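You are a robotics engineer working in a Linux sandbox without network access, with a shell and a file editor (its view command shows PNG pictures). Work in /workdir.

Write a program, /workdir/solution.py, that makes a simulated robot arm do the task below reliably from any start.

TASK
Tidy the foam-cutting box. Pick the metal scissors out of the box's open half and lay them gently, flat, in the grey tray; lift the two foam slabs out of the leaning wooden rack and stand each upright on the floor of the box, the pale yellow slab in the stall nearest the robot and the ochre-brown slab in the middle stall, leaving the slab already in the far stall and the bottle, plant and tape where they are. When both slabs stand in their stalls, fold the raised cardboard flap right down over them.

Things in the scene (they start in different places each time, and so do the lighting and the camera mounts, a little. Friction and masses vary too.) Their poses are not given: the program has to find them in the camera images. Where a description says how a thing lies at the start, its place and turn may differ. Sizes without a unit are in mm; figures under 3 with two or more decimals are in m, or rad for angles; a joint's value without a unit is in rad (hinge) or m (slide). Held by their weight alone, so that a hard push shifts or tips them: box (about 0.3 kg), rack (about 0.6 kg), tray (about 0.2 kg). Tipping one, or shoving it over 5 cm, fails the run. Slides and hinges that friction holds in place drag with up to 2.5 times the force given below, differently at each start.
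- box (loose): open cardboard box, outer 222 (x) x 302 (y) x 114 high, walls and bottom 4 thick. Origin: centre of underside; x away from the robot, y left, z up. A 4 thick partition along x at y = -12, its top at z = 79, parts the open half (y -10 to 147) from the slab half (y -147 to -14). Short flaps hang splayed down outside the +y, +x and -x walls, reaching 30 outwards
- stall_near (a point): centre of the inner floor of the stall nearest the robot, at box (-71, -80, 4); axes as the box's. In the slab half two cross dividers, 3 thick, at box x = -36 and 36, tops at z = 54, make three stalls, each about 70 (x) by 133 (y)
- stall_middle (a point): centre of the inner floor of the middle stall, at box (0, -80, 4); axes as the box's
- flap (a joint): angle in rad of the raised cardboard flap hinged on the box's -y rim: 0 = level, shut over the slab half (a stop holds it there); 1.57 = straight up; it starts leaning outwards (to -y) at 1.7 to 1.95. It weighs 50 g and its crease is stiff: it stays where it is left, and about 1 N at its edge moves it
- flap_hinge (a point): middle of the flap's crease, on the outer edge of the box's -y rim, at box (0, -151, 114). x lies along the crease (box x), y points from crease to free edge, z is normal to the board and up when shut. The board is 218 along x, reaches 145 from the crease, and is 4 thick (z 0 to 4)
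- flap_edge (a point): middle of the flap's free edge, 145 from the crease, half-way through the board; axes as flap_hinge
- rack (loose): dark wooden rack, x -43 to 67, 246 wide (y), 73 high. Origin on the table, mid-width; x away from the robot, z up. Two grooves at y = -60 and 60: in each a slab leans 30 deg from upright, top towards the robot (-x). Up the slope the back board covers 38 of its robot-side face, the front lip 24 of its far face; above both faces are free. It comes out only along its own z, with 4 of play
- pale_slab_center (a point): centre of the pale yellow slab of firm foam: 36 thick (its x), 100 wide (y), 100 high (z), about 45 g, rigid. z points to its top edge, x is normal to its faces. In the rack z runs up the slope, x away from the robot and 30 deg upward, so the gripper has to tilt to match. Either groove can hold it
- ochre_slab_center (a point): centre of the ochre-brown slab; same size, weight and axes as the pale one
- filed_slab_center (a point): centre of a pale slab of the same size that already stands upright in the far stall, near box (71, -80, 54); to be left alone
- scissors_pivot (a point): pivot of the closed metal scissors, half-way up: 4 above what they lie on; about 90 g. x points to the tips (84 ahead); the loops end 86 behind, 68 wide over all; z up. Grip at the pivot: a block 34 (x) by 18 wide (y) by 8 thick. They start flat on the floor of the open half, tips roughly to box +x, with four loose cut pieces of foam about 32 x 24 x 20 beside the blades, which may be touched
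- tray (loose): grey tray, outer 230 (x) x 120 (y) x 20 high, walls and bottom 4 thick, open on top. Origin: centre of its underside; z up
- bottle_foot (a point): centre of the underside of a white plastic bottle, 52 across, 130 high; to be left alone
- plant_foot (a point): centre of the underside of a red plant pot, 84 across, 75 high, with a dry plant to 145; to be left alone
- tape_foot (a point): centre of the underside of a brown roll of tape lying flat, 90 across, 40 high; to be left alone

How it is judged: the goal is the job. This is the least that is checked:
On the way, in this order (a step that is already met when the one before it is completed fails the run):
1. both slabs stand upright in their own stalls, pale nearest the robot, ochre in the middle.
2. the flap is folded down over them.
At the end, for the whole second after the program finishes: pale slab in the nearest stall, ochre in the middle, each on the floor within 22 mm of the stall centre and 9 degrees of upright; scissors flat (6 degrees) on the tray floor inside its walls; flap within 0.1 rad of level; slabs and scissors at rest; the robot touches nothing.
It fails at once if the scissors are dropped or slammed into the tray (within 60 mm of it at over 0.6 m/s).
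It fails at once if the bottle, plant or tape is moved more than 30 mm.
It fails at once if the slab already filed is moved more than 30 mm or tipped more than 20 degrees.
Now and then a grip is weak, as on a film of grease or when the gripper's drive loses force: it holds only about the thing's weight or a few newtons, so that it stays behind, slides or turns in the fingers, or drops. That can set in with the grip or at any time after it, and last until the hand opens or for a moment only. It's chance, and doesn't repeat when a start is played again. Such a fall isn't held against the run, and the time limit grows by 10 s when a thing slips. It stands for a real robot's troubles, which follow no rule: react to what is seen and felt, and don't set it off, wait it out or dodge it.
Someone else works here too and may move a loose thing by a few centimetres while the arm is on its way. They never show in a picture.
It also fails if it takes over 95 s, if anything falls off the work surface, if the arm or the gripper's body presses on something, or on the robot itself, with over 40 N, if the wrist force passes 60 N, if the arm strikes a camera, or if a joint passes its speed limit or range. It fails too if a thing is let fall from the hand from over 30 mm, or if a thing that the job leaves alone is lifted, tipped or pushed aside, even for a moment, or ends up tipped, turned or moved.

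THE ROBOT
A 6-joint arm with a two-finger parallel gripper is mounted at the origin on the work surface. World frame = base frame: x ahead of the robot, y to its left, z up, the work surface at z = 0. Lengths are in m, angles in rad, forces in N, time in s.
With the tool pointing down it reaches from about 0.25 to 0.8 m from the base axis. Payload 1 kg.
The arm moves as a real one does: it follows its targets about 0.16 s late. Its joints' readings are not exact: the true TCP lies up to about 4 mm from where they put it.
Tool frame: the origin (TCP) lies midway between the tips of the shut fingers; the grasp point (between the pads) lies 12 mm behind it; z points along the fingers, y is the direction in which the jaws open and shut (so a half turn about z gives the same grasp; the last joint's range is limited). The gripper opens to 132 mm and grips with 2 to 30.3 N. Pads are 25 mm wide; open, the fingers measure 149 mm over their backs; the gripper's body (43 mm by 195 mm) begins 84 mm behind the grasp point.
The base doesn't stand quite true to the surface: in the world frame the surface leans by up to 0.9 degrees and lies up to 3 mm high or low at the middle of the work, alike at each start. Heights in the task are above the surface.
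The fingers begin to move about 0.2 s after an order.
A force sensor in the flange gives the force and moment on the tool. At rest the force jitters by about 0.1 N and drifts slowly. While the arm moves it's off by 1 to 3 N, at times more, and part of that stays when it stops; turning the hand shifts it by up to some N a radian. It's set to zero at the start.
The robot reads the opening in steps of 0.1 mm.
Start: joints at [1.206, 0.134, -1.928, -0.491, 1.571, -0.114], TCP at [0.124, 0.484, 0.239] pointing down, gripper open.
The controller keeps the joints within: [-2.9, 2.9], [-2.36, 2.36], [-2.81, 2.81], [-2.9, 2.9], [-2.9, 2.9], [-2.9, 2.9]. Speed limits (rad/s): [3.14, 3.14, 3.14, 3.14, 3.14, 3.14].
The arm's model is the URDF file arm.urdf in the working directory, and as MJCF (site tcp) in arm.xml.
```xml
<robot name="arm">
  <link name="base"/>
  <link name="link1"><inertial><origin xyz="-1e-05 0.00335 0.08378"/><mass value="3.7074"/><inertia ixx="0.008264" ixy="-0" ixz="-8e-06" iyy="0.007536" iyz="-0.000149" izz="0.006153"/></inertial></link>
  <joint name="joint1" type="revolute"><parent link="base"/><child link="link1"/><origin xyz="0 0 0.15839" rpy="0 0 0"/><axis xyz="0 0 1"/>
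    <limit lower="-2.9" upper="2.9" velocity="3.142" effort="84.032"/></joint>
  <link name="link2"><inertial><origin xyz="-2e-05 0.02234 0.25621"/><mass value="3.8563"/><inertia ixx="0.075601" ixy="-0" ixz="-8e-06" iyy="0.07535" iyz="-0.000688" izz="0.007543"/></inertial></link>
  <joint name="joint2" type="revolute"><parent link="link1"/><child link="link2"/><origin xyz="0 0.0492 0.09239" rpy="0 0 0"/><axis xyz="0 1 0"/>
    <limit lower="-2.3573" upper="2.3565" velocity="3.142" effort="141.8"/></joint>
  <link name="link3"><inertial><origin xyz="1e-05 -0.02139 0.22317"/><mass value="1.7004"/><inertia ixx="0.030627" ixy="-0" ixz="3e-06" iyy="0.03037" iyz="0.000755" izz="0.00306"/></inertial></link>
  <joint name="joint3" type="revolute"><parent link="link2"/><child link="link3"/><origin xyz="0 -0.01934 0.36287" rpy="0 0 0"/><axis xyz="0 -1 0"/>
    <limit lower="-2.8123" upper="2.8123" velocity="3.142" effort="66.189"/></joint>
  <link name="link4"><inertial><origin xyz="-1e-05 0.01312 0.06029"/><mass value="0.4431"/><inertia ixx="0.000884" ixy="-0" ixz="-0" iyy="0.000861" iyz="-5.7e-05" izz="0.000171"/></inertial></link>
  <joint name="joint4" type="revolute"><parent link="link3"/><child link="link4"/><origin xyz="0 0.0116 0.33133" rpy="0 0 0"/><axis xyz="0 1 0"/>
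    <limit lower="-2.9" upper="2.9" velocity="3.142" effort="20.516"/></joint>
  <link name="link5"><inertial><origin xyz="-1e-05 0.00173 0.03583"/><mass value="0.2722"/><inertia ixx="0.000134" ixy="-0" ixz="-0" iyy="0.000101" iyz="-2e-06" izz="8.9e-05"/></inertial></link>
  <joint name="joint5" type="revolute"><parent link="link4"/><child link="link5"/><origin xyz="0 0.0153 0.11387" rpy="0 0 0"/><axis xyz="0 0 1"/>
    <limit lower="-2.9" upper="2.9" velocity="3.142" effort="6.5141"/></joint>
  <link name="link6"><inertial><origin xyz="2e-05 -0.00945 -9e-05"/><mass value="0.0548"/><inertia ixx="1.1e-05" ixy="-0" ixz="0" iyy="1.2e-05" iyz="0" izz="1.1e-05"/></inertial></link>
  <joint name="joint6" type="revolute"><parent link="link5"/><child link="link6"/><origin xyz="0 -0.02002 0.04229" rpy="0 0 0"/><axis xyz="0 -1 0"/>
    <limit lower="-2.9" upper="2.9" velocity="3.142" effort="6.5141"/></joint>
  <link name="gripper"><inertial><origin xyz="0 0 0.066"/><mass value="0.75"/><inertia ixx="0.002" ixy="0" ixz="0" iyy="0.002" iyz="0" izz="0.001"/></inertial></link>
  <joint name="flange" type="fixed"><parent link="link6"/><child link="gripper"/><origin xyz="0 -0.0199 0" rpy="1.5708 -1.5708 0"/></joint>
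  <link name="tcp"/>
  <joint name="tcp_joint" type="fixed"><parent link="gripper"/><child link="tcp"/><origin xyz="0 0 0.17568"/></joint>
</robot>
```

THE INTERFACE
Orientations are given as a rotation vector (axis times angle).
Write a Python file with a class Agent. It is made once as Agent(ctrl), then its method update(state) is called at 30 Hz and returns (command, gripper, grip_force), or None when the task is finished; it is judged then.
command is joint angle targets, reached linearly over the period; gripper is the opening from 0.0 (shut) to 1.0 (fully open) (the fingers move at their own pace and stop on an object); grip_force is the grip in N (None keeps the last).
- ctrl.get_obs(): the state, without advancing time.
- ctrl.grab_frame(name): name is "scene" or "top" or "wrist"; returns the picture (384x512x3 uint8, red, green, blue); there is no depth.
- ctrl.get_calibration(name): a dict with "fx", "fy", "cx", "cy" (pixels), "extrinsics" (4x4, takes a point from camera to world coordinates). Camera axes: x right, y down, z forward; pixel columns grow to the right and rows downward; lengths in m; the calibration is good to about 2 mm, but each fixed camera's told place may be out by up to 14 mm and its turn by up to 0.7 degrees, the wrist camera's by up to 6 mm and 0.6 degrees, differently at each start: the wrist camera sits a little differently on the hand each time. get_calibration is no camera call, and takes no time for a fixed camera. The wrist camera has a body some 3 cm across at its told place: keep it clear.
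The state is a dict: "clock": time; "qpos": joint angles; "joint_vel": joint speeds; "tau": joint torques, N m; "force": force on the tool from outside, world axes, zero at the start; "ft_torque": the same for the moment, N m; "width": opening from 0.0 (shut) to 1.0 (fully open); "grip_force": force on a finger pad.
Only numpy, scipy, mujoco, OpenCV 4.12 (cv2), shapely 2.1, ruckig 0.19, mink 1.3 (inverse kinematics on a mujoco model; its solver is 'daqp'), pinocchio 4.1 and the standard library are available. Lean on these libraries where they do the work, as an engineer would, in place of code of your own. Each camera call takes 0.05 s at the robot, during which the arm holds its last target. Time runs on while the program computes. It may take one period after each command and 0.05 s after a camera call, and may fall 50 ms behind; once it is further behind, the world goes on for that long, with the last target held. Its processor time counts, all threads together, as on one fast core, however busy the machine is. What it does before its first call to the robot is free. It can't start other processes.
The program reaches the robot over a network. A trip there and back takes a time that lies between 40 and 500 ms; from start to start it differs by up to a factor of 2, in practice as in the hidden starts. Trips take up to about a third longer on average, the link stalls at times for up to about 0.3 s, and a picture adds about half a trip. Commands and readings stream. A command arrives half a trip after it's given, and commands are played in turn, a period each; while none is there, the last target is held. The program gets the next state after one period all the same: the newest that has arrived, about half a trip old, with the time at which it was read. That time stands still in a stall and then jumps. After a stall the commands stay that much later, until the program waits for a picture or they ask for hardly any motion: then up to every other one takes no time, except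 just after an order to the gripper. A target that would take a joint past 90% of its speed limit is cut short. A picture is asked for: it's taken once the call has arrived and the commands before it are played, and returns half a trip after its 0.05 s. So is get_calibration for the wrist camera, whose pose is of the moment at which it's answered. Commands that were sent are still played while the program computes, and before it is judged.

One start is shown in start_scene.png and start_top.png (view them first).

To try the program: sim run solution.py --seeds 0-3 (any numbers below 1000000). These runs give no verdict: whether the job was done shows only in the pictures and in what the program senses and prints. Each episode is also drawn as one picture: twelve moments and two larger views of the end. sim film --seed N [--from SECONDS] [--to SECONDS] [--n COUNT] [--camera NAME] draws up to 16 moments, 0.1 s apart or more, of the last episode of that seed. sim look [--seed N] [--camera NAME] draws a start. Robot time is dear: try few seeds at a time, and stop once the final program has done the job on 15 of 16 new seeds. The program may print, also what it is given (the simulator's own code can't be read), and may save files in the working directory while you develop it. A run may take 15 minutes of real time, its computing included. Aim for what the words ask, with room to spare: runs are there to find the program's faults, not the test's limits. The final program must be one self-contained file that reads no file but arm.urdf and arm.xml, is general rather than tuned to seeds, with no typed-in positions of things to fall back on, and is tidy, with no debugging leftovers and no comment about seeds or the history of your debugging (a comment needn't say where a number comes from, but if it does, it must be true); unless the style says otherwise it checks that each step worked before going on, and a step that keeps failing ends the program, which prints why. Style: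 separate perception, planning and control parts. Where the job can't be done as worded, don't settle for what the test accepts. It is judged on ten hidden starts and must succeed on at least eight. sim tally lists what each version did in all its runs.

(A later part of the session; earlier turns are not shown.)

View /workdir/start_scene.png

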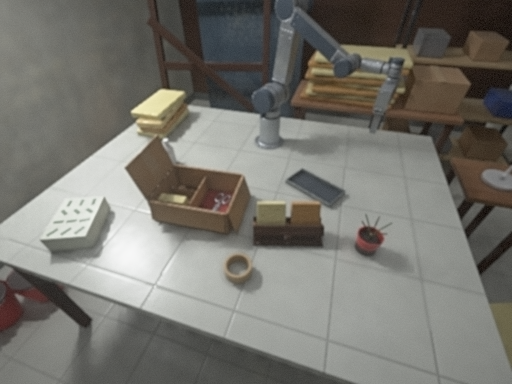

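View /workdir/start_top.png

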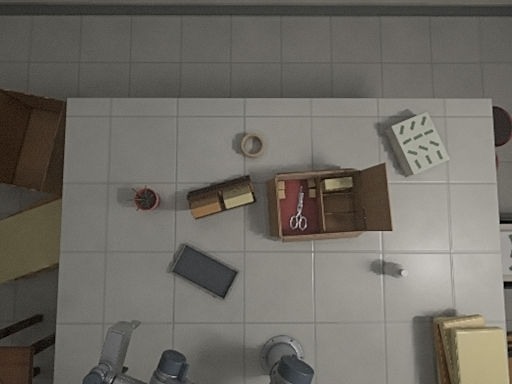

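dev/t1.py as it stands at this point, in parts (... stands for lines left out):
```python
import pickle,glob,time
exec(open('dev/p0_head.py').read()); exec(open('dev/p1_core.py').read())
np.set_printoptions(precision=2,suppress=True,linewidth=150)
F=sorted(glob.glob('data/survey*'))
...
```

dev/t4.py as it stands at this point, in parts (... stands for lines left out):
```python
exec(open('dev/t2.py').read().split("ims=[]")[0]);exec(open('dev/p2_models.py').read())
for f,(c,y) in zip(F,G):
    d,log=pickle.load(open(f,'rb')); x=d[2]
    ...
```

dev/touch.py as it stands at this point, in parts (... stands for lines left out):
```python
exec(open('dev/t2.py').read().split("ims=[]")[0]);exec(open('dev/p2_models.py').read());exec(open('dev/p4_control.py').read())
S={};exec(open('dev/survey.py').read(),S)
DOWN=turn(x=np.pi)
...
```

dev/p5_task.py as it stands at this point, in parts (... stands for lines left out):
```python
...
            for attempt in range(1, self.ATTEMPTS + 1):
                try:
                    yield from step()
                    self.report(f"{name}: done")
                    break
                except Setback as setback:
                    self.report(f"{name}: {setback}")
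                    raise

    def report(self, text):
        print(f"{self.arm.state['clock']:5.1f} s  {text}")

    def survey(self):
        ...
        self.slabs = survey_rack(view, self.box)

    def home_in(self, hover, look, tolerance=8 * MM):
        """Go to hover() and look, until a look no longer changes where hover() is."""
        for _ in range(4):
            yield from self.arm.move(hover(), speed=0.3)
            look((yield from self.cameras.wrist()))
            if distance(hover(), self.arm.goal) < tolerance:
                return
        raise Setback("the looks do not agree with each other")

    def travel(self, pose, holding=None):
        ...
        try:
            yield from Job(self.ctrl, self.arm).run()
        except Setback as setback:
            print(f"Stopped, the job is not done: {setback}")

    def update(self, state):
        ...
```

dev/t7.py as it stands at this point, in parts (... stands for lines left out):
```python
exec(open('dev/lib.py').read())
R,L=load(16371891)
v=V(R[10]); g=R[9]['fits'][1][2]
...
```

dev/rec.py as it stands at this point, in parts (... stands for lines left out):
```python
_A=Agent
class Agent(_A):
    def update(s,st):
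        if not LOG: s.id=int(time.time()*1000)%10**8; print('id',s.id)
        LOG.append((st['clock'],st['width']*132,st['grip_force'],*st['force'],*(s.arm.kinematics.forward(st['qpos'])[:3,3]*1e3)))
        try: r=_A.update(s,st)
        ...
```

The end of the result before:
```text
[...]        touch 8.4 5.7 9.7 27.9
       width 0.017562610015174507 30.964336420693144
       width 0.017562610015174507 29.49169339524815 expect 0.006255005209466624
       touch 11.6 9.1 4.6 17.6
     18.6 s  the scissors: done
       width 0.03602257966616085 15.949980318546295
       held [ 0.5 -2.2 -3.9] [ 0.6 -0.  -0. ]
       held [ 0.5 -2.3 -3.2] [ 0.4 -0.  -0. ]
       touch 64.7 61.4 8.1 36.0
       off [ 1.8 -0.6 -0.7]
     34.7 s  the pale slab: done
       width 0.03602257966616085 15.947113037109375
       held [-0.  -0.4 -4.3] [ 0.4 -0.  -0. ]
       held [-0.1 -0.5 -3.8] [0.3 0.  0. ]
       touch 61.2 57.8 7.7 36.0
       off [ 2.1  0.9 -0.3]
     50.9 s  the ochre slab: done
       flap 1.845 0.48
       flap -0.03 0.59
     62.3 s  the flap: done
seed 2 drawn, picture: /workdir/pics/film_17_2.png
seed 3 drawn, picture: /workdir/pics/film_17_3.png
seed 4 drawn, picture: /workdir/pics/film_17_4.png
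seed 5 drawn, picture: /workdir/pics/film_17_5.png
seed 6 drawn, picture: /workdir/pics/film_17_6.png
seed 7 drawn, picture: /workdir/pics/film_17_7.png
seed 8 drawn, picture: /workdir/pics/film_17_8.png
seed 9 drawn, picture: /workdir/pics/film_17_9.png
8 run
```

```bash
cd /workdir; ls data; cat > dev/lg.py <<'E'
import pickle,sys,numpy as np
np.set_printoptions(precision=1,suppress=True,linewidth=150,threshold=100000)
R,L=pickle.load(open(f'data/run_{sys.argv[1]}.pkl','rb'))
a,b=float(sys.argv[2]),float(sys.argv[3]); k=int(sys.argv[4]) if len(sys.argv)>4 else 3
print(L[(L[:,0]>a)&(L[:,0]<b)][::k])
E
python dev/lg.py 16673999 7 11; python dev/lg.py 16728247 55 60 ; sim film --seed 6 --from 8 --to 11.5 --n 12 --camera wrist;  sim film --seed 4 --from 8 --to 11.5 --n 12 --camera wrist
```

```text
log1.txt
probe_1799215299353.pkl
probe_1799215299992.pkl
run_16371584.pkl
run_16371891.pkl
run_16647722.pkl
run_16647723.pkl
run_16647737.pkl
run_16673999.pkl
run_16698207.pkl
run_16725571.pkl
run_16728247.pkl
survey_1799215523716.pkl
survey_1799215524073.pkl
survey_1799215524199.pkl
survey_1799215524954.pkl
[[  7.   27.9   0.    2.   -4.4   0.5 541.  -79.   47.7]
 [  7.1  27.9   0.    1.9  -4.3   0.9 541.  -79.2  37.9]
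 [  7.2  27.9   0.    2.7  -4.5  -0.8 540.7 -79.3  25.5]
 [  7.3  27.9   0.    2.6  -4.2   0.2 540.3 -79.3  19.6]
 [  7.4  27.9   0.    2.9  -4.4   0.2 540.6 -79.5  18.6]
 [  7.5  27.9   0.    2.9  -4.9   0.2 540.9 -79.6  18.8]
 [  7.6  27.9   0.    2.9  -4.8   0.3 541.  -79.6  18.8]
 [  7.7  27.9   0.    2.9  -4.9   0.6 541.  -79.6  18.9]
 [  7.8  27.9   0.    2.9  -4.7   0.2 541.  -79.6  18.2]
 [  7.9  27.9   0.    2.5  -4.8   0.1 540.8 -79.6  17. ]
 [  8.   27.9   0.    2.6  -4.8   0.2 540.7 -79.5  15.5]
 [  8.1  27.9   0.    2.4  -5.    0.4 540.6 -79.5  14.2]
 [  8.2  27.9   0.    2.7  -4.8   0.1 540.5 -79.5  13. ]
 [  8.3  27.9   0.    2.8  -4.9  -0.1 540.5 -79.5  11.9]
 [  8.4  27.9   0.    2.6  -4.    0.2 540.4 -79.4  10.5]
 [  8.5  27.9   0.    2.5  -4.4   0.3 540.3 -79.4   9.2]
 [  8.6  27.9   4.3  -1.2  -3.1   9.2 540.6 -79.5   8.7]
 [  8.7  27.9   6.2  -2.4  -2.6  12.9 541.6 -79.8   8.6]
 [  8.8  27.9   8.   -3.7  -2.3  16.4 542.4 -80.    8.5]
 [  8.9  27.9   7.8  -3.5  -2.4  16.  542.6 -80.1   8.5]
 [  9.   26.3   3.7   4.3  -9.4   7.9 542.6 -80.8   8.4]
 [  9.1  17.7  30.2   3.3  -5.8   5.4 542.1 -80.6   8. ]
 [  9.2  17.7  30.2   3.1  -5.8   5.2 542.1 -80.5   8. ]
 [  9.3  17.9  13.9   3.4  -5.1   4.8 542.  -80.5   8. ]
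 [  9.4  18.1  12.9   3.7  -5.5   5.6 542.  -80.5   8. ]
 [  9.5  18.1  12.9   3.9  -5.5   5.8 541.9 -80.4   8. ]
 [  9.6  17.8  12.4   2.8  -5.5  -0.1 540.6 -80.1   8.8]
 [  9.7   8.2   0.    2.8  -3.8  -1.3 540.8 -79.9  14.1]
 [  9.8   0.9   0.    3.   -4.8   0.  541.4 -80.   27.5]
 [  9.9   0.5   0.    1.6  -3.9   0.5 542.1 -80.2  42.3]
 [ 10.    0.5   0.    2.9  -4.8  -0.6 542.1 -80.3  50.2]
 [ 10.1   0.5   0.    3.2  -4.9  -0.  541.4 -80.7  58.2]
 [ 10.2   0.5   0.    2.2  -5.3   0.1 540.9 -80.3  72. ]
 [ 10.3   0.5   0.    2.1  -5.5  -0.4 541.  -80.1  89. ]
 [ 10.4   0.5   0.    1.2  -5.   -0.9 540.  -79.6 106.3]
 [ 10.5   0.5   0.    2.7  -3.4  -0.1 538.8 -79.1 119.6]]
[[  55.     0.5    0.    -4.1   -2.9    0.3  598.8 -345.5  276.4]
 [  55.1    0.5    0.    -3.8   -3.5   -0.7  598.2 -345.1  260.2]
 [  55.2    0.5    0.    -3.3   -2.3   -1.3  597.5 -344.8  249. ]
 [  55.3    0.5    0.    -2.8   -2.7   -0.3  597.7 -345.   245.9]
 [  55.4    0.5    0.    -2.4   -2.8   -0.1  597.3 -344.8  244.4]
 [  55.5    0.5    0.    -3.6   -3.1   -0.4  595.4 -340.9  241. ]
 [  55.6    0.5    0.    -3.6   -3.7   -0.8  594.9 -331.9  241.7]
 [  55.7    0.5    0.    -3.2   -2.1   -0.2  595.2 -322.9  243.5]
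 [  55.8    0.5    0.9   -2.9   -4.     0.1  595.1 -316.9  244.5]
 [  55.9    0.5    0.8   -2.6   -5.7    1.4  594.6 -307.5  245.3]
 [  56.     0.5    0.8   -2.4   -4.5    0.8  593.8 -299.2  244.8]
 [  56.1    0.5    0.7   -2.5   -3.8    0.1  593.1 -290.2  244.4]
 [  56.2    0.5    0.6   -3.4   -3.9    0.4  592.6 -282.9  244.3]
 [  56.3    0.5    0.6   -4.1   -4.5    0.9  592.2 -277.   244.3]
 [  56.4    0.5    0.6   -3.8   -3.9    0.   592.1 -275.2  244.3]
 [  56.5    0.5    0.6   -3.6   -4.6   -0.   592.  -274.3  244.3]
 [  56.6    0.5    0.6   -2.8   -4.8    0.1  591.7 -269.6  244.2]
 [  56.7    0.5    0.6   -3.1   -4.3    0.5  591.  -260.8  243.7]
 [  56.8    0.5    0.6   -4.3   -3.7    1.   590.3 -251.2  242.5]
 [  56.9    0.5    0.6   -3.1   -3.3    0.7  589.7 -242.6  240.7]
 [  57.     0.5    0.6   -3.8   -3.7    1.1  589.1 -233.5  238.1]
 [  57.1    0.5    0.6   -3.8   -3.4    1.8  588.5 -225.4  235. ]
 [  57.2    0.5    0.6   -3.3   -3.4    1.6  587.7 -216.2  230.6]
 [  57.3    0.5    0.6   -3.7   -3.3    1.2  587.1 -208.   225.9]
 [  57.4    0.5    0.6   -3.1   -4.1    1.2  586.4 -200.2  220.6]
 [  57.5    0.5    0.6   -2.8   -2.3    1.4  585.7 -192.8  214.6]
 [  57.6    0.5    0.6   -3.4   -2.9    0.   585.3 -188.1  210.8]
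 [  57.6    0.5    0.6   -3.4   -2.9    0.   585.3 -188.1  210.8]
 [  57.8    0.5    0.5   -3.3   -2.2    1.1  583.9 -175.1  198.2]
 [  57.9    0.5    0.5   -3.9   -2.4    1.3  584.  -174.   196.3]
 [  58.     0.5    0.6   -3.3   -3.2    2.4  584.5 -172.7  193.6]
 [  58.1    0.5    0.6   -3.3   -3.6    1.6  584.  -169.2  187.7]
 [  58.2    0.5    0.6   -3.9   -2.     1.1  583.  -163.5  177. ]
 [  58.3    0.5    0.6   -2.9   -1.8    1.2  582.5 -159.4  168.1]
 [  58.4    0.5    0.6   -2.7   -2.5    0.8  582.1 -156.5  159.8]
 [  58.5    0.5    0.6   -3.3   -1.9    0.9  581.8 -153.8  150. ]
 [  58.6    0.5    0.5   -3.3   -1.5    1.   581.4 -152.2  142.3]
 [  58.7    0.5    0.5   -2.3   -2.1    1.3  581.1 -151.4  136.8]
 [  58.8    0.5    0.5   -4.    -2.     0.4  581.1 -151.3  135. ]
 [  58.9    0.5    0.2   -3.9   -2.4   -0.1  581.3 -151.3  135. ]
 [  59.     0.5    0.1   -3.8   -2.6   -0.2  581.3 -151.3  135. ]
 [  59.1    0.5    0.1   -3.8   -2.9   -0.7  581.4 -151.4  135. ]
 [  59.2    0.5    0.5   -3.9   -2.1    0.5  581.5 -151.4  134.5]
 [  59.3    0.5    0.5   -4.    -2.1    0.8  581.5 -151.4  133.4]
 [  59.4    0.5    0.5   -3.7   -1.6    0.8  581.5 -151.4  132.2]
 [  59.5    0.5    0.5   -3.    -1.8    0.9  581.5 -151.4  130.9]
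 [  59.6    0.5    0.5   -3.4   -1.4    0.8  581.4 -151.3  129.6]
 [  59.7    0.5    0.5   -3.4   -1.5    0.9  581.4 -151.4  128.5]
 [  59.8    0.5    0.5   -3.    -1.6    0.8  581.4 -151.4  127.4]
 [  59.9    0.5    0.5   -3.3   -1.8    1.   581.4 -151.4  125.9]]
picture: /workdir/pics/part_0_6.png
picture: /workdir/pics/part_1_4.png
```

View /workdir/pics/part_0_6.png

View /workdir/pics/part_1_4.png

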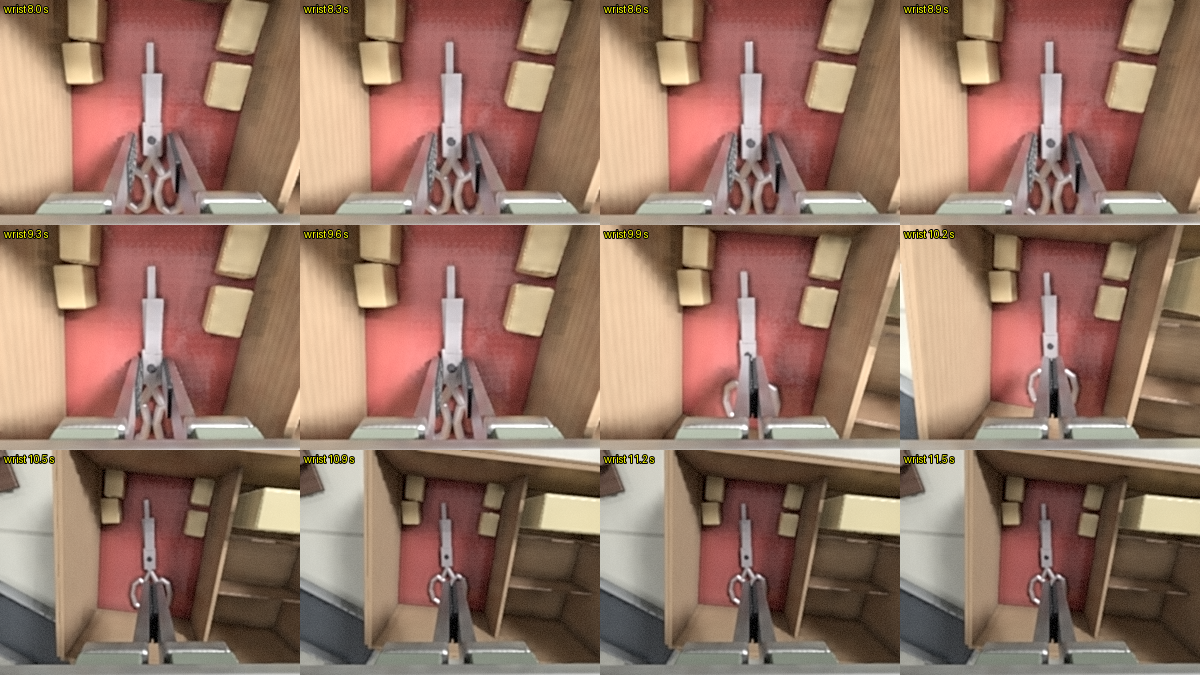

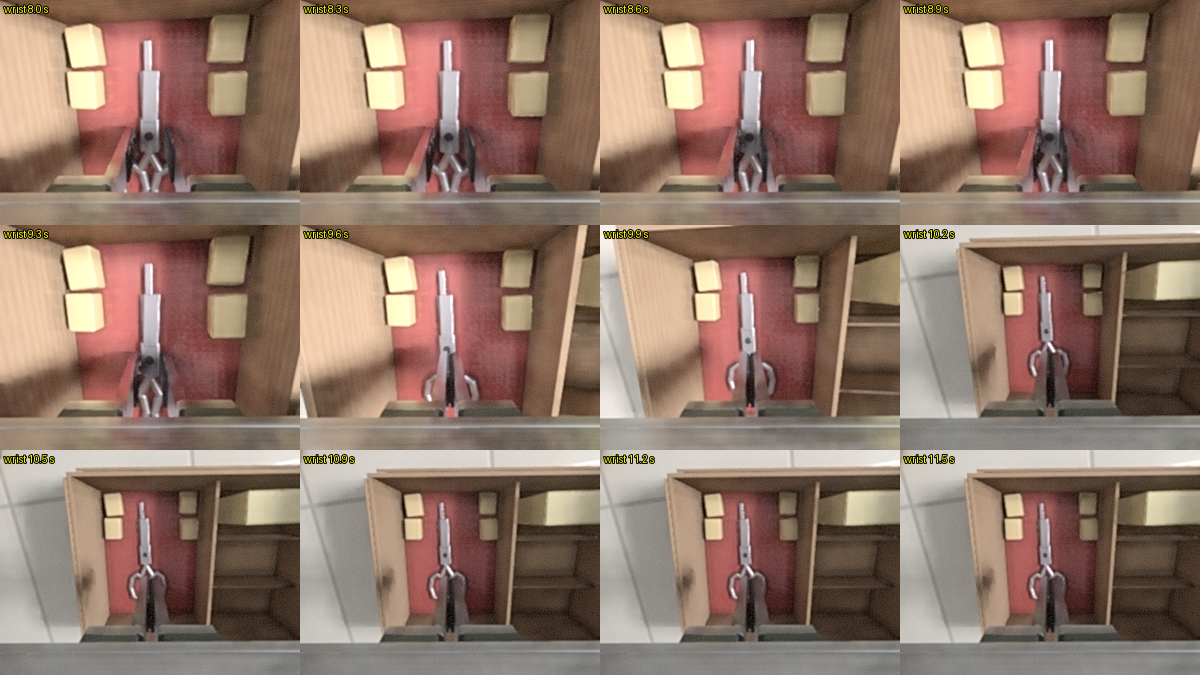

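```bash
cd /workdir; python - <<'E'
def sub(f,pairs):
    s=open(f).read()
    for a,b in pairs:
        if isinstance(a,tuple):
            i=s.index(a[0]); j=s.index(a[1],i) if a[1] else len(s); s=s[:i]+b+s[j:]
        else:
            assert a in s,a; s=s.replace(a,b)
    open(f,'w').write(s)

sub('dev/p0_head.py',[
('from collections import deque','from collections import deque, namedtuple'),
('''CAMERA_BODY = block((50, 87), (-18, 18), (-175, -138))
''','''CAMERA_BODY = block((50, 87), (-18, 18), (-175, -138))
WRIST_BODY = block((-45, 45), (-45, 45), (-260, -176))
'''),
('FILED_SLAB = ','''DIVIDERS = [block((x - 1.5, x + 1.5), (-147, -14), (0, 54)) for x in (-36, 36)]
HANGING_FLAPS = [block((-141, -111), (-151, 151), (0, 100)), block((111, 141), (-151, 151), (0, 100)),
                 block((-111, 111), (151, 181), (0, 100))]
FILED_SLAB = '''),
('SLAB_THICKNESS = 36 * MM','SLAB_THICKNESS, SLAB_WIDTH = 36 * MM, 100 * MM'),
('RACKED_HEIGHT =','RACK = block((-50, 70), (-123, 123), (0, 73))  # its frame lies under the middle of its two slabs\nRACKED_HEIGHT ='),
('SCISSORS_HALF_HEIGHT = 4 * MM\n','SCISSORS_HALF_HEIGHT = 4 * MM\nSCISSORS_ENDS = grid((-86,), (-34, 34), [0]).tolist() + [[84 * MM, 0, 0]]\n'),
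('''def block(x, y, z):''','''def within(pose, point, half_x, half_y):
    """Whether the point lies over the rectangle of those half sizes around the pose."""
    x, y, _ = apply(inverse(pose), point)
    return abs(x) < half_x and abs(y) < half_y


def block(x, y, z):'''),
])

sub('dev/p2_models.py',[
('''def rack_wire():''','''def slab_face_wire(colour):
    """The +x face of a slab."""
    along = range(-40, 41, 20)
    return Wire(outline([(18, -50, -50), (18, 50, -50), (18, 50, 50), (18, -50, 50)]), tint=colour,
                on=np.vstack([grid([18], (-43, 0, 43), along), grid([18], along, (-43, 43))]),
                beside=np.vstack([grid([18], (-60, 60), along), grid([18], along, (-60, 60))]))


def rack_wire():'''),
('TRAY_WIRE =','SLAB_FACE_WIRES = {colour: slab_face_wire(colour) for colour in SLAB_IN_STALL}\nTRAY_WIRE ='),
('''whose height is known
''','''whose height is known
FALLEN = (0.01, 0.01, 0.008, 0.12, 0.12, 0.12)  # freedom of a thing that may have come to rest on anything
'''),
('''"""Rough poses of the two racked slabs from above: the rack is where a pale patch lies outside the box."""''',
 '''"""The rack's rough pose from above, where a pale patch lies outside the box, and each slab's groove."""'''),
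('''    return {"pale": fit.pose @ groove, "ochre": fit.pose @ other}
''','''    return fit.pose, {"pale": groove, "ochre": other}


def survey_bystanders(view, box, rack):
    """Points on top of the other coloured things on the surface: the red plant pot and the tape."""
    known = silhouette(view, apply(box, grid((-150, 150), (-220, 190), (0, 260))))
    known |= silhouette(view, apply(rack, grid((-70, 90), (-140, 140), (0, 130))))
    found = [patch[::4] for tint, height in (("red", 145 * MM), ("warm", 45 * MM))
             for patch in patches(view, (view.tint(tint) > 0.5) & ~known, height)]
    return np.vstack([np.zeros((0, 3)), *found])
'''),
(('def find_box','def find_held_slab'),'''def find_box(view, guess):
    fit = locate(view, BOX_WIRE, level(guess), ON_SURFACE, 0.06, 0.004, fan(10, 2))
    return trusted(fit, "box", 0.35, 0.7)


def find_tray(view, guess):
    fit = locate(view, TRAY_WIRE, level(guess), ON_SURFACE, 0.068, 0.004, fan(15, 3))
    return trusted(fit, "tray", 0.4, 0.2)


def find_scissors(view, guess, reach=0.036, angles=fan(30, 3)):
    step = max(0.003, reach / 30)
    return trusted(locate(view, SCISSORS_WIRE, guess, ON_LEVEL, reach, step, angles), "scissors", 0.4)


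def held_scissors_pitch(view, gripped):
    """How far the scissors have turned between the fingers: not at all, unless a turn fits clearly better."""
    freedom = (0.004, 0.001, 0.002, 0.05, 0.02, 0.01)
    pitches = fan(80, 8)
    scores = [match(view, SCISSORS_WIRE, refine(view, SCISSORS_WIRE, gripped @ turn(y=pitch), freedom))
              for pitch in pitches]
    print('   pitch',np.round(scores,2))  # DEV
    return pitches[np.argmax(scores + 0.15 * (np.abs(pitches) < DEG))]


def find_racked_slab(view, colour, guess):
    freedom = (0.01, 0.01, 0.003, 0, 0, 0.05)
    fit = locate(view, SLAB_TOP_WIRES[colour], guess, freedom, 0.06, 0.004, fan(15, 3))
    return trusted(fit, f"{colour} slab in the rack", 0.55, 0.25)


'''),
(('def find_filed_slab',None),'''def stands_in_stall(slab, colour, box):
    offset = inverse(box @ SLAB_IN_STALL[colour]) @ slab
    upright = np.abs(offset[2, 1:3]).max() > np.cos(6 * DEG)
    return upright and np.hypot(*offset[:2, 3]) < 17 * MM and abs(offset[2, 3]) < 8 * MM


def sees_filed_slab(view, colour, box):
    fit = locate(view, SLAB_TOP_WIRES[colour], box @ SLAB_IN_STALL[colour], (0.01, 0.01, 0.002, 0, 0, 0.05),
                 0.018, 0.003, fan(12, 4))
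    print('   filed',colour,round(fit.edges,2),round(fit.contrast,2),((inverse(box@SLAB_IN_STALL[colour])@fit.pose)[:3,3]*1e3).round(1))  # DEV
    return fit.edges > 0.55 and fit.contrast > 0.15 and stands_in_stall(fit.pose, colour, box)


def fit_fallen_slab(view, colour, start):
    """The whole slab fitted from a rough pose, scored by its edges and the tint of its uppermost face."""
    fit = Fit(view, SLAB_WIRE, refine(view, SLAB_WIRE, refine(view, SLAB_WIRE, start, FALLEN), FALLEN))
    poses = slab_symmetries(fit.pose)
    face, top = max(poses, key=lambda p: p[2, 0]), max(poses, key=lambda p: p[2, 2])
    wire, pose = (SLAB_FACE_WIRES[colour], face) if face[2, 0] > top[2, 2] else (SLAB_TOP_WIRES[colour], top)
    fit.contrast = contrast(view, wire, pose)[0]
    fit.score = fit.edges + 0.5 * fit.contrast
    return fit


def find_fallen_slab(view, colour, near, box):
    """Search around a point for a slab that lies, leans or stands, on the surface or on top of something."""
    face, top = SLAB_FACE_WIRES[colour], SLAB_TOP_WIRES[colour]
    postures = [(face, 90, height, 42) for height in (20, 45, 75, 105, 132)]  # wire, lean, centre height, turns
    postures += [(face, 65, 42, 180), (face, 50, 60, 180), (top, 25, 58, 180), (top, 25, 85, 180), (top, 0, 54, 90)]
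    filed = apply(box, FILED_SLAB.mean(0))
    fits = []
    for wire, lean, height, turns in postures:
        guess = shift(*near[:2], height * MM) @ turn(y=-lean * DEG)
        for start in search(view, wire, guess, 0.15, 0.0075, fan(turns, 12), np.eye(4)):
            if np.linalg.norm(start[:3, 3] - filed) > 35 * MM:
                fits.append(fit_fallen_slab(view, colour, start))
    fits = [fit for fit in fits if np.linalg.norm(fit.pose[:3, 3] - filed) > 35 * MM]
    if not fits:
        raise Setback(f"cannot find the fallen {colour} slab")
    return trusted(best_fit(fits), f"fallen {colour} slab", 0.45, 0.15)


def refind_fallen_slab(view, colour, guess):
    starts = [guess, *search(view, SLAB_WIRE, guess, 0.021, 0.003, fan(6, 3), np.eye(4))]
    fit = best_fit(fit_fallen_slab(view, colour, start) for start in starts)
    return trusted(fit, f"fallen {colour} slab", 0.4)


def flap_is_shut(view, box):
    """Whether the flap hides the filed slab and its outline fits best where it lies level."""
    angles = np.arange(-0.03, 0.6, 0.015)
    scores = [match(view, FLAP_WIRE, box @ HINGE @ turn(x=angle)) for angle in angles]
    slab_top = view.project(apply(box, grid((60, 80), (-110, -80, -50), [104])))
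    print('   flap',round(angles[np.argmax(scores)],3),round(max(scores),2),view.sample(view.tint("pale"), slab_top[None]).mean())  # DEV
    return (max(scores) > 0.3 and angles[np.argmax(scores)] < 0.05
            and view.sample(view.tint("pale"), slab_top[None]).mean() < 0.5)


'''),
])
open('dev/p0_head.py','a').write('''def slab_symmetries(slab):
    """The eight poses in which the slab fills the same space."""
    return [slab @ turn(x=quarters * np.pi / 2) @ turn(z=flip) for quarters in range(4) for flip in (0, np.pi)]


''')

sub('dev/p3_plan.py',[
(('SLAB_GRIP_DEPTH =','FLAP_PUSH'),'''SCISSORS_IN_HAND = POINT_DOWN @ shift(z=-0.5 * MM)
STALL_BIAS = {"pale": shift(x=4 * MM), "ochre": shift()}  # leaves the finger more room at the box's near wall
'''),
('''def raised(pose, by):''','''# A way to hold a slab: the tool's pose in the slab's frame, the opening before it and the width once shut.
Grasp = namedtuple("Grasp", "tool opening width")


def pinch(depth=42 * MM, opening=76 * MM):
    """Astride the top edge, with the camera on the slab's +y side. The rack and the dividers stay below the tips."""
    return Grasp(shift(z=SLAB_WIDTH / 2 - depth) @ turn(z=np.pi / 2) @ POINT_DOWN, opening, SLAB_THICKNESS)


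def span(lean, out, opening):
    """Across the width of a slab with its +x face up, the hand leaning from that face towards the top edge."""
    return Grasp(shift(x=out) @ turn(y=np.pi / 2 - lean) @ turn(y=np.pi), opening, SLAB_WIDTH)


def raised(pose, by):'''),
('''def at_height(''','''def backed(tool, by):
    return tool @ shift(z=-by)


def at_height('''),
(('def top_points','def plan_scissors'),'''def lookout(point):
    """A tool pose from which the wrist camera looks down on the surface around the point."""
    return shift(*point[:2], 0.28) @ turn(z=np.arctan2(point[1], point[0])) @ shift(x=-0.01) @ POINT_DOWN


def top_points(pose, blocks):
    """Points all over the top faces of the cuboids, which the hand meets first on its way down."""
    spans = [[np.linspace(low[k], high[k], 2 + int((high[k] - low[k]) / (6 * MM))) for k in (0, 1)] + [[high[2]]]
             for low, high in blocks]
    return apply(pose, np.vstack([list(product(*bounds)) for bounds in spans]))


def clearance(tool, opening, obstacles):
    """The least gap between the hand at that pose and the obstacle points."""
    points = apply(inverse(tool), obstacles)
    return min(np.maximum(low - points, points - high).max(1).min()
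               for low, high in (*finger_blocks(opening), HAND_BODY, CAMERA_BODY, WRIST_BODY))


def has_room(tool, opening, obstacles):
    """Whether the hand fits at that pose and on its way there along the fingers."""
    tips = apply(tool, list(product((-PAD_HALF_WIDTH, PAD_HALF_WIDTH), (-opening / 2, opening / 2), [0])))
    return tips[:, 2].min() > 7 * MM and all(clearance(backed(tool, by), opening, obstacles) > 3 * MM
                                             for by in (0, 0.03, 0.06))


'''),
('options = product(fan(24, 1), fan(6, 3), (0, -4 * MM))','options = product(fan(24, 1), fan(9, 3), (0, -4 * MM))'),
('''def flap_push(''','''def grasps_of_fallen_slab(slab, obstacles):
    """(Slab pose, Grasp) pairs that leave the hand room, best first.

    A slab with an edge up is pinched. One that lies on a face is spanned, with the hand leaning so that it
    can stand the slab up, or failing that straight from above so that it can lay it down where there is room.
    """
    poses = slab_symmetries(slab)
    pinches = [pinch(depth * MM, opening * MM) for depth in (42, 26) for opening in (76, 56, 46)]
    options = [(pose, grasp) for grasp in pinches for pose in sorted(poses, key=lambda p: -p[2, 2])
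               if pose[2, 2] > np.cos(55 * DEG)]
    spans = [span(lean * DEG, out * MM, opening * MM)
             for lean in (45, 35, 55, 25, 0) for opening in (128, 114) for out in (0, 8)]
    options += [(pose, grasp._replace(tool=grasp.tool @ turn(z=flip)))
                for grasp in spans for pose in poses for flip in (0, np.pi) if pose[2, 0] > np.cos(60 * DEG)]
    return ((pose, grasp) for pose, grasp in options
            if (pose @ grasp.tool)[2, 2] < -np.cos(60 * DEG) and has_room(pose @ grasp.tool, grasp.opening, obstacles))


def places_to_stand(grasp, near, box, rack, obstacles):
    """Poses in the open, between the box and the rack, in which to put down a spanned slab, best first."""
    bearings = np.linspace(np.arctan2(box[1, 3], box[0, 3]) + 0.15, np.arctan2(rack[1, 3], rack[0, 3]), 12)
    spots = np.array([(r * np.cos(b), r * np.sin(b)) for r in np.arange(0.34, 0.66, 0.03) for b in bearings])
    room = np.array([np.linalg.norm(obstacles[::3, :2] - spot, axis=1).min() for spot in spots])
    merit = np.minimum(room, 0.12) - 0.1 * np.linalg.norm(spots - near[:2], axis=1)
    can_stand = grasp.tool[2, 2] < -np.sin(20 * DEG)
    posture = shift(z=SLAB_WIDTH / 2) if can_stand else shift(z=SLAB_THICKNESS / 2) @ turn(y=-np.pi / 2)
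    for best in np.argsort(-merit)[:6]:
        for angle in np.arange(0, 360, 45) * DEG:
            slab = shift(*spots[best], box[2, 3]) @ turn(z=angle) @ posture
            if room[best] > 0.08 and has_room(slab @ grasp.tool, JAW_RANGE, obstacles):
                yield slab


def flap_push('''),
])

sub('dev/p4_control.py',[
('''def progress(''','''    def wrist(self):
        """Where the joint between forearm and wrist lies in the configuration last solved for."""
        return self.configuration.get_transform_frame_to_world("link4", "body").translation()


def progress('''),
('''else None


    def wrist''','''else None

    def wrist'''),
('''        self.forces = deque(maxlen=6)
''','''        self.load = None  # the width of what the fingers hold
        self.forces = deque(maxlen=6)
'''),
(('    def wait(self','    def settle'),'''    def can_reach(self, poses, obstacles):
        """Whether the arm can move through the poses in turn, with its wrist clear of surface and obstacles."""
        joints, previous = self.joints, self.goal
        for pose in poses:
            slide, spin = pose[:3, 3] - previous[:3, 3], rotvec(pose @ inverse(previous))
            for share in np.linspace(0, 1, 2 + int(np.linalg.norm(spin) / 0.4 + np.linalg.norm(slide) / 0.2))[1:]:
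                between = shift(*previous[:3, 3] + share * slide) @ turn(*share * spin) @ shift(*-previous[:3, 3])
                joints = self.kinematics.solve(between @ previous, joints)
                if joints is None or abs(np.sin(joints[4])) < 0.4 or abs(joints[2]) < 0.4:
                    return False
            wrist = self.kinematics.wrist()
            if wrist[2] < 0.11 or np.linalg.norm(obstacles - wrist, axis=1).min() < 0.075:
                return False
            previous = pose
        return True

    def tick(self):
        """Let one period pass, and notice if the load is gone."""
        yield
        if self.load and self.width < self.load - 5 * MM:
            self.load = None
            raise Setback("it slipped out of the hand")

    def wait(self, seconds):
        for _ in range(round(seconds / DT)):
            yield from self.tick()

'''),
('''        for _ in range(45):
            yield
''','''        for _ in range(45):
            yield from self.tick()
'''),
('''            self.aim(pose)
            yield
''','''            self.aim(pose)
            yield from self.tick()
'''),
('''            self.aim(path(share))
            yield
''','''            self.aim(path(share))
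            yield from self.tick()
'''),
(('    def approach(','class Cameras'),'''    def approach(self, pose, speed, limit=8.0):
        """Move in a straight line without turning much. On meeting anything or losing the load, back off."""
        start = self.goal
        try:
            if (yield from self.move(pose, speed=speed, acceleration=0.8, stop=self.guard(limit))):
                raise Setback("the hand met something on its way")
        except Setback:
            self.aim(self.pose)
            yield from self.move(start, speed=speed)
            raise

    def touch_down(self, lowest, limit=2.5, speed=0.011):
        """Creep down until something holds the tool up, and rest there without pressing.

        Returns whether anything did before the TCP was at the height lowest.
        """
        yield from self.settle()
        zero, end = self.force(4)[2], at_height(self.goal, lowest)

        def pressing():
            return self.force()[2] - zero > limit

        while self.goal[2, 3] > lowest + 1e-5:
            yield from self.move(end, speed=speed, stop=pressing)
            for _ in range(8):
                yield from self.tick()
                if pressing():
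                    print('   touch',round(self.pose[2,3]*1e3,1),round(self.goal[2,3]*1e3,1),'lowest',round(lowest*1e3,1),round(self.force()[2]-zero,1),round(self.width*1e3,1))  # DEV
                    self.aim(at_height(self.goal, self.pose[2, 3] + 0.4 * MM))
                    return True
        return False

    def set_jaws(self, opening):
        """Send the fingers to an opening and wait until they are there or have stopped on something."""
        self.opening, self.load = opening, None
        widths = deque(maxlen=5)
        start = self.state["clock"]
        for _ in range(60):
            yield
            widths.append(self.width)
            stopped = self.state["clock"] - start > 0.55 and np.ptp(widths) < 0.5 * MM
            if stopped or abs(self.width - opening) < 1 * MM:
                return

    def grip(self, width, squeeze):
        """Shut the fingers on a thing of that width, and check that they hold it firmly."""
        self.squeeze = squeeze
        yield from self.set_jaws(0.0)
        print('   width',round(self.width*1e3,1),round(self.state['grip_force'],1))  # DEV
        if abs(self.width - width) > 4 * MM:
            raise Setback("the fingers missed it")
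        if self.state["grip_force"] < squeeze / 2:
            raise Setback("the fingers press on it too weakly")
        self.load = width


'''),
])
E
cat > dev/p5_task.py <<'E'
# ======================================================================================
# The task
# ======================================================================================
class Job:
    """What is known of the scene, and the steps of the job. A step that fails raises a Setback."""

    ATTEMPTS = 4
    SCISSORS_SQUEEZE = 30.0
    SLAB_SQUEEZE = 16.0

    def __init__(self, ctrl, arm):
        self.arm, self.cameras = arm, Cameras(ctrl, arm)
        view = self.cameras.top()
        self.box, self.tray = survey_box(view), survey_tray(view)
        self.rack, self.grooves = survey_rack(view, self.box)  # grooves: of the slabs still in the rack
        self.bystanders = survey_bystanders(view, self.box, self.rack)
        self.scissors = self.slab = self.grasp = None
        self.lost_at = {}  # for each thing that was moved but not put in its place: where to look for it
        self.done = set()

    def run(self):
        steps = {"scissors": self.stow_scissors, "pale": lambda: self.file_slab("pale"),
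                 "ochre": lambda: self.file_slab("ochre"), "flap": self.fold_flap}
        attempts = dict.fromkeys(steps, 0)
        while name := next((name for name in steps if name not in self.done), None):
            attempts[name] += 1
            try:
                yield from steps[name]()
                self.done.add(name)
                self.report(f"{name}: done")
            except Setback as setback:
                self.report(f"{name}: {setback}")
                yield from self.back_off(name)
                if attempts[name] >= self.ATTEMPTS:
                    raise Setback(f"step '{name}' failed {attempts[name]} times, last because {setback}") from None

    def report(self, text):
        print(f"{self.arm.state['clock']:5.1f} s  {text}")

    # ---- shared moves and looks ----
    def back_off(self, name):
        """After a setback: note where the thing may now be, let go of what is not held, and rise."""
        arm = self.arm
        if name in self.lost_at:
            self.lost_at[name] = arm.goal[:3, 3]
        if not arm.load and arm.opening == 0 and arm.width > 5 * MM:
            yield from arm.set_jaws(min(arm.width + 10 * MM, JAW_RANGE))
        try:
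            if arm.goal[2, 3] < 0.15:
                yield from arm.move(backed(arm.goal, 0.06), speed=0.2)
        except Setback as setback:
            self.report(f"{name}: {setback}")

    def route(self, start, end):
        height = max(TRAVEL_HEIGHT, start[2, 3], end[2, 3])
        return at_height(start, height), at_height(end, height), end

    def travel(self, pose):
        yield from self.arm.move(*self.route(self.arm.goal, pose))

    def home_in(self, hover, look):
        """Go to hover() and look, until a look no longer changes where hover() is."""
        for _ in range(4):
            yield from self.arm.move(hover(), speed=0.3)
            look((yield from self.cameras.wrist()))
            if distance(hover(), self.arm.goal) < 8 * MM:
                return
        raise Setback("the looks do not agree with each other")

    def look_for(self, name):
        """The wrist camera's view of the place where a thing was lost."""
        self.arm.opening = JAW_RANGE
        yield from self.travel(lookout(self.lost_at[name]))
        return (yield from self.cameras.wrist())

    def see_box(self, view):
        self.box = find_box(view, self.box)

    def see_tray(self, view):
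        self.tray = find_tray(view, self.tray)

    def obstacles(self):
        standing = [self.box @ SLAB_IN_STALL[colour] for colour in SLAB_IN_STALL if colour in self.done]
        racked = [self.rack @ groove for groove in self.grooves.values()]
        flaps = [top_points(self.box @ HINGE @ turn(x=angle), [FLAP]) for angle in (1.7, 1.95)]
        return np.vstack([top_points(self.box, [*BOX_WALLS, *DIVIDERS, *HANGING_FLAPS, FILED_SLAB]), *flaps,
                          top_points(self.tray, TRAY_WALLS), top_points(self.rack, [RACK]), self.bystanders,
                          *(top_points(slab, [SLAB]) for slab in standing + racked)])

    # ---- scissors ----
    def stow_scissors(self):
        if not self.arm.load:
            yield from self.seek_scissors()
            if self.scissors_in_tray():
                return
            yield from self.pick_scissors()
        yield from self.lay_scissors()
        if not self.scissors_in_tray():
            raise Setback("they do not lie inside the tray")

    def scissors_in_box(self):
        return within(self.box, self.scissors[:3, 3], 0.111, 0.151)

    def scissors_in_tray(self):
        return all(within(self.tray, end, 0.111, 0.056) for end in apply(self.scissors, SCISSORS_ENDS))

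    def seek_scissors(self):
        lying = FLOOR + SCISSORS_HALF_HEIGHT
        near = self.lost_at.get("scissors")
        if near is None:
            self.arm.opening = 70 * MM
            yield from self.travel(self.box @ shift(0, 0.05, 0.2) @ POINT_DOWN)
            view = yield from self.cameras.wrist()
            self.see_box(view)
            self.scissors = find_scissors(view, self.box @ shift(0, 0.068, lying), reach=0.045)
            return
        if within(self.box, near, 0.111, 0.151):
            self.lost_at["scissors"] = near = apply(self.box, (0, 0.068, 0))
        view = yield from self.look_for("scissors")
        self.scissors = find_scissors(view, shift(*near[:2], self.box[2, 3] + lying), 0.15, fan(177, 6))
        if within(self.tray, self.scissors[:3, 3], 0.16, 0.11):
            self.see_tray(view)
        elif not self.scissors_in_box():
            self.scissors = raised(self.scissors, -FLOOR)

    def pick_scissors(self):
        arm = self.arm
        grip = plan_scissors_grip(self.scissors, self.obstacles())

        def look(view):
            nonlocal grip
            if self.scissors_in_box():
                in_box = inverse(self.box) @ self.scissors
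                self.see_box(view)
                self.scissors = self.box @ in_box
            self.scissors = find_scissors(view, self.scissors, angles=fan(15, 3))
            grip = plan_scissors_grip(self.scissors, self.obstacles())

        arm.opening = 50 * MM
        if not self.scissors_in_box() or "scissors" in self.lost_at:
            yield from arm.move(at_height(grip, 0.2))
        yield from self.home_in(lambda: raised(grip, 0.075), look)
        print('   in box',((inverse(self.box)@self.scissors)[:3,3]*1e3).round(1),round(heading(inverse(self.box)@self.scissors)/DEG,1),'expect',round(grip[2,3]*1e3,1))  # DEV
        arm.opening = SCISSORS_OPENING
        self.lost_at["scissors"] = grip[:3, 3]
        yield from arm.approach(raised(grip, 7 * MM), speed=0.12)
        yield from arm.touch_down(grip[2, 3] - 8 * MM)
        yield from arm.grip(SCISSORS_WIDTH, self.SCISSORS_SQUEEZE)
        yield from arm.move(raised(arm.goal, 0.04), upright_above(arm.goal, 0.15), speed=0.2, acceleration=0.8)

    def lay_scissors(self):
        arm = self.arm

        def rest(height):
            """The tool pose that holds the scissors that high above the middle of the tray's floor."""
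            return facing_out(self.tray @ shift(z=FLOOR + SCISSORS_HALF_HEIGHT + height) @ POINT_DOWN)

        yield from self.travel(rest(0.17))
        view = yield from self.cameras.wrist()
        self.see_tray(view)
        droop = 86 * MM * abs(np.sin(held_scissors_pitch(view, arm.pose @ SCISSORS_IN_HAND)))
        yield from self.home_in(lambda: rest(0.075 + droop / 2), self.see_tray)
        print('   droop',droop,'expect',rest(0)[2,3])  # DEV
        yield from arm.approach(rest(12 * MM + droop), speed=0.12)
        if droop > 5 * MM:
            arm.squeeze = 8.0  # loosely enough for the floor to turn them level
            yield from arm.touch_down(rest(10 * MM)[2, 3], limit=4.0, speed=0.03)
        if not (yield from arm.touch_down(rest(-9 * MM)[2, 3])):
            raise Setback("the tray's floor was not felt")
        yield from arm.set_jaws(40 * MM)
        yield from arm.move(rest(0.13), speed=0.3)
        view = yield from self.cameras.wrist()
        self.see_tray(view)
        self.scissors = find_scissors(view, facing_out(self.tray @ shift(z=FLOOR + SCISSORS_HALF_HEIGHT)))

    # ---- slabs ----
    def file_slab(self, colour):
        if self.arm.load and self.grasp.width == SLAB_WIDTH:
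            yield from self.put_slab_down()
        if not self.arm.load and colour in self.grooves:
            yield from self.pick_racked_slab(colour)
        if not self.arm.load:
            view = yield from self.look_for(colour)
            self.slab = find_fallen_slab(view, colour, self.lost_at[colour], self.box)
            if stands_in_stall(self.slab, colour, self.box):
                return
            yield from self.pick_fallen_slab(colour)
        yield from self.stand_slab(colour)

    def take_slab(self, colour, look):
        """Take hold of self.slab with self.grasp, looking again on the way."""
        arm = self.arm

        def tool(back=0.0):
            return backed(self.slab @ self.grasp.tool, back)

        arm.opening = self.grasp.opening
        yield from self.travel(tool(0.13))
        look((yield from self.cameras.wrist()))
        yield from self.home_in(lambda: tool(0.068), look)
        yield from arm.move(tool(0.062))
        self.lost_at[colour] = self.slab[:3, 3]
        yield from arm.approach(tool(), speed=0.12)
        yield from arm.settle()
        yield from arm.grip(self.grasp.width, self.SLAB_SQUEEZE)

    def pick_racked_slab(self, colour):
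        def look(view):
            groove = self.grooves.pop(colour)  # a slab that is not seen in its groove counts as fallen
            self.lost_at[colour] = self.slab[:3, 3]
            self.slab = find_racked_slab(view, colour, self.slab) @ shift(x=1 * MM)
            self.grooves[colour], self.rack = groove, self.slab @ inverse(groove)

        self.slab, self.grasp = self.rack @ self.grooves[colour], pinch()
        yield from self.take_slab(colour, look)
        yield from self.arm.move(backed(self.arm.goal, 0.062), speed=0.15, acceleration=0.8)
        del self.grooves[colour]

    def pick_fallen_slab(self, colour):
        """Pinch a fallen slab. One that lies flat is first stood up in the open."""
        def look(view):
            self.slab = refind_fallen_slab(view, colour, self.slab)

        for _ in range(3):
            self.choose_grasp(colour)
            yield from self.take_slab(colour, look)
            if self.grasp.width == SLAB_THICKNESS:
                yield from self.arm.move(backed(self.arm.goal, 0.05), speed=0.15, acceleration=0.8)
                return
            yield from self.put_slab_down()
        raise Setback("it will not stand up")

    def choose_grasp(self, colour):
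        """The best grasp of the fallen slab from which the arm can also get on to the next place."""
        obstacles = self.obstacles()
        for slab, grasp in grasps_of_fallen_slab(self.slab, obstacles):
            tool = slab @ grasp.tool
            way = [*self.route(self.arm.goal, backed(tool, 0.13)), tool]
            if grasp.width == SLAB_THICKNESS:
                way += self.route(tool, raised(self.box @ SLAB_IN_STALL[colour] @ grasp.tool, 0.15))
            if self.arm.can_reach(way, obstacles):
                self.slab, self.grasp = slab, grasp
                print('   grasp',grasp.width,grasp.opening,(grasp.tool[:3,2]).round(2),tool[:3,2].round(2))  # DEV
                return
        raise Setback("there is no room for the hand at the fallen slab")

    def put_slab_down(self):
        """Put a spanned slab down in the open, on its edge if the grasp allows it."""
        arm, grasp, obstacles = self.arm, self.grasp, self.obstacles()
        yield from arm.move(at_height(arm.goal, max(arm.goal[2, 3], 0.2)), speed=0.3)
        for slab in places_to_stand(grasp, arm.goal[:3, 3], self.box, self.rack, obstacles):
            tool = slab @ grasp.tool
            if arm.can_reach([at_height(tool, 0.2), tool, backed(tool, 0.09)], obstacles):
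                break
        else:
            raise Setback("there is no room to put it down")
        yield from arm.move(at_height(tool, 0.2), raised(tool, 16 * MM), speed=0.35)
        yield from arm.touch_down(tool[2, 3] - 14 * MM, speed=0.018)
        yield from arm.set_jaws(JAW_RANGE)
        yield from arm.move(backed(arm.goal, 0.09), speed=0.25)
        self.slab = slab

    def stand_slab(self, colour):
        arm = self.arm
        gripped = inverse(self.grasp.tool)
        held = gripped  # the slab in the tool frame

        def stall(height=0.0):
            """The tool pose that holds the slab that high above its place, leaning at most a little."""
            turned = rotvec(inverse(gripped) @ held)[0]
            left = turned - np.clip(turned, -8 * DEG, 8 * DEG) if abs(turned) > 8 * DEG else turned
            slab = self.box @ STALL_BIAS[colour] @ SLAB_IN_STALL[colour]
            return raised(slab @ turn(x=left) @ inverse(held), height + SLAB_WIDTH / 2 * abs(np.sin(left)))

        def look(view):
            nonlocal held
            slab = find_held_slab(view, arm.pose @ gripped)
            change = inverse(arm.pose @ gripped) @ slab
            print('   held',(change[:3,3]*1e3).round(1),(rotvec(change)/DEG).round(1))  # DEV
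            held = gripped @ shift(0, change[1, 3], min(change[2, 3], 0)) @ turn(x=rotvec(change)[0])
            view.screens.append((slab, [SLAB]))
            self.see_box(view)

        yield from self.travel(at_height(stall(), TRAVEL_HEIGHT))
        look((yield from self.cameras.wrist()))
        yield from self.home_in(lambda: stall(0.125), look)
        yield from arm.move(stall(0.12))
        yield from arm.approach(stall(7 * MM), speed=0.14)
        held = gripped
        if not (yield from arm.touch_down(stall(-12 * MM)[2, 3])):
            self.report(f"{colour}: the floor was not felt, so it may already stand there")
        yield from arm.set_jaws(SLAB_THICKNESS + 10 * MM)
        yield from arm.move(raised(arm.goal, 0.06), stall(0.14), speed=0.25)
        view = yield from self.cameras.wrist()
        self.see_box(view)
        for other in self.done & SLAB_IN_STALL.keys():
            if not sees_filed_slab(view, other, self.box):
                self.report(f"{other}: no longer seen in its stall")
                self.done.remove(other)
                self.lost_at[other] = (self.box @ SLAB_IN_STALL[other])[:3, 3]
        if not sees_filed_slab(view, colour, self.box):
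            raise Setback("it does not stand in its stall")

    # ---- flap ----
    def fold_flap(self):
        """Push the flap from behind with the shut fingers, round its crease, until it meets its stop."""
        arm = self.arm
        arm.opening = 0.0
        yield from self.travel(self.box @ shift(0, -0.11, 0.29) @ POINT_DOWN)
        self.see_box((yield from self.cameras.wrist()))
        upright, nearly_shut = np.pi / 2, 0.07
        behind = flap_push(self.box, upright) @ shift(y=0.07)
        yield from arm.move(at_height(behind, arm.goal[2, 3]), speed=0.25)
        yield from arm.approach(behind, speed=0.15)
        yield from arm.approach(flap_push(self.box, upright), speed=0.08, limit=12.0)
        if (yield from arm.follow(lambda share: flap_push(self.box, upright + share * (nearly_shut - upright)),
                                  FLAP_PUSH_RADIUS * upright, 0.1, stop=arm.guard(12.0))):
            raise Setback("something holds it up")
        yield from arm.touch_down(flap_push(self.box, 0)[2, 3] - 9 * MM, limit=5.0)
        yield from arm.move(raised(arm.goal, 0.03), self.box @ shift(0, 0.03, 0.22) @ POINT_DOWN)
        view = yield from self.cameras.wrist()
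        view.screens.append((self.box @ HINGE, [FLAP]))
        self.see_box(view)
        view.screens.pop()
        if not flap_is_shut(view, self.box):
            raise Setback("it is not level")


class Agent:
    def __init__(self, ctrl):
        self.ctrl, self.arm = ctrl, Arm()
        self.script = self.run()

    def run(self):
        try:
            yield from Job(self.ctrl, self.arm).run()
            print("The job is done.")
        except Setback as setback:
            print(f"Stopped, the job is not done: {setback}")

    def update(self, state):
        self.arm.sense(state)
        try:
            next(self.script)
        except StopIteration:
            return None
        return self.arm.command()
E
sed -i 's/s.id=int(time.time()\*1000)%10\*\*8/s.id=int(time.time()*1e6)%10**8/' dev/rec.py
cat >> dev/build.sh <<'E'
cat dev/dbg.py dev/inject.py > dev/drop.py
E
cat > dev/inject.py <<'E'

# test rig: lets go of one thing part-way through its carry
import json, random
_B=Agent
class Agent(_B):
    def update(s,st):
        if not hasattr(s,'n'):
            cfg=json.load(open('dev/inject.json')); s.n=0; s.was=None; s.k=random.choice(cfg['grips']); s.delay=random.uniform(*cfg['delay']); s.t0=None; s.fired=False
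        r=_B.update(s,st)
        if r is None: return r
        if s.arm.load and not s.was:
            s.n+=1
            if s.n==s.k: s.t0=st['clock']+s.delay; s.w=s.arm.load
        s.was=s.arm.load
        if s.t0 and s.t0<st['clock']<s.t0+0.3:
            if not s.fired: s.fired=True; print('INJECT',s.k,round(s.delay,2),round(st['clock'],1))
            return r[0],(s.w+0.005)/JAW_RANGE,r[2]
        return r
E
bash dev/build.sh
cat > dev/t9.py <<'E'
exec(open('dev/lib.py').read())
for f in sorted(glob.glob('data/run_*')):
    R,L=pickle.load(open(f,'rb'))
    if len(R)<6: continue
    v=V(R[4]); t=time.time();print(held_scissors_pitch(v,v.screens[0][0]@SCISSORS_IN_HAND),time.time()-t)
E
python dev/t9.py
```

```text
   pitch [0.3  0.38 0.43 0.3  0.33 0.39 0.39 0.33 0.31 0.37 0.43 0.45 0.49 0.48 0.44 0.42 0.4  0.39 0.4  0.38 0.38]
0.0 0.12472367286682129
   pitch [0.35 0.52 0.43 0.44 0.36 0.41 0.41 0.35 0.35 0.42 0.49 0.42 0.47 0.47 0.46 0.48 0.48 0.4  0.46 0.39 0.33]
0.0 0.10809540748596191
   pitch [0.29 0.48 0.48 0.36 0.46 0.43 0.5  0.37 0.33 0.36 0.46 0.4  0.4  0.38 0.35 0.43 0.49 0.45 0.46 0.35 0.38]
0.0 0.10279011726379395
   pitch [0.28 0.51 0.45 0.35 0.42 0.48 0.41 0.36 0.38 0.43 0.5  0.42 0.39 0.38 0.39 0.44 0.47 0.44 0.45 0.44 0.37]
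0.0 0.10032343864440918
   pitch [0.39 0.4  0.39 0.35 0.44 0.46 0.38 0.33 0.32 0.35 0.38 0.35 0.42 0.43 0.4  0.46 0.46 0.45 0.47 0.4  0.34]
0.0 0.16513872146606445
   pitch [0.36 0.44 0.56 0.43 0.4  0.46 0.46 0.41 0.36 0.37 0.45 0.63 0.55 0.47 0.48 0.43 0.4  0.37 0.34 0.36 0.37]
0.13962634015954636 0.09174704551696777
   pitch [0.32 0.43 0.54 0.47 0.39 0.42 0.47 0.34 0.32 0.31 0.39 0.35 0.35 0.32 0.4  0.38 0.47 0.48 0.36 0.4  0.39]
-1.117010721276371 0.09140610694885254
   pitch [0.27 0.39 0.3  0.27 0.33 0.39 0.4  0.36 0.33 0.41 0.39 0.41 0.41 0.41 0.4  0.43 0.49 0.49 0.47 0.35 0.4 ]
0.0 0.1396198272705078
```

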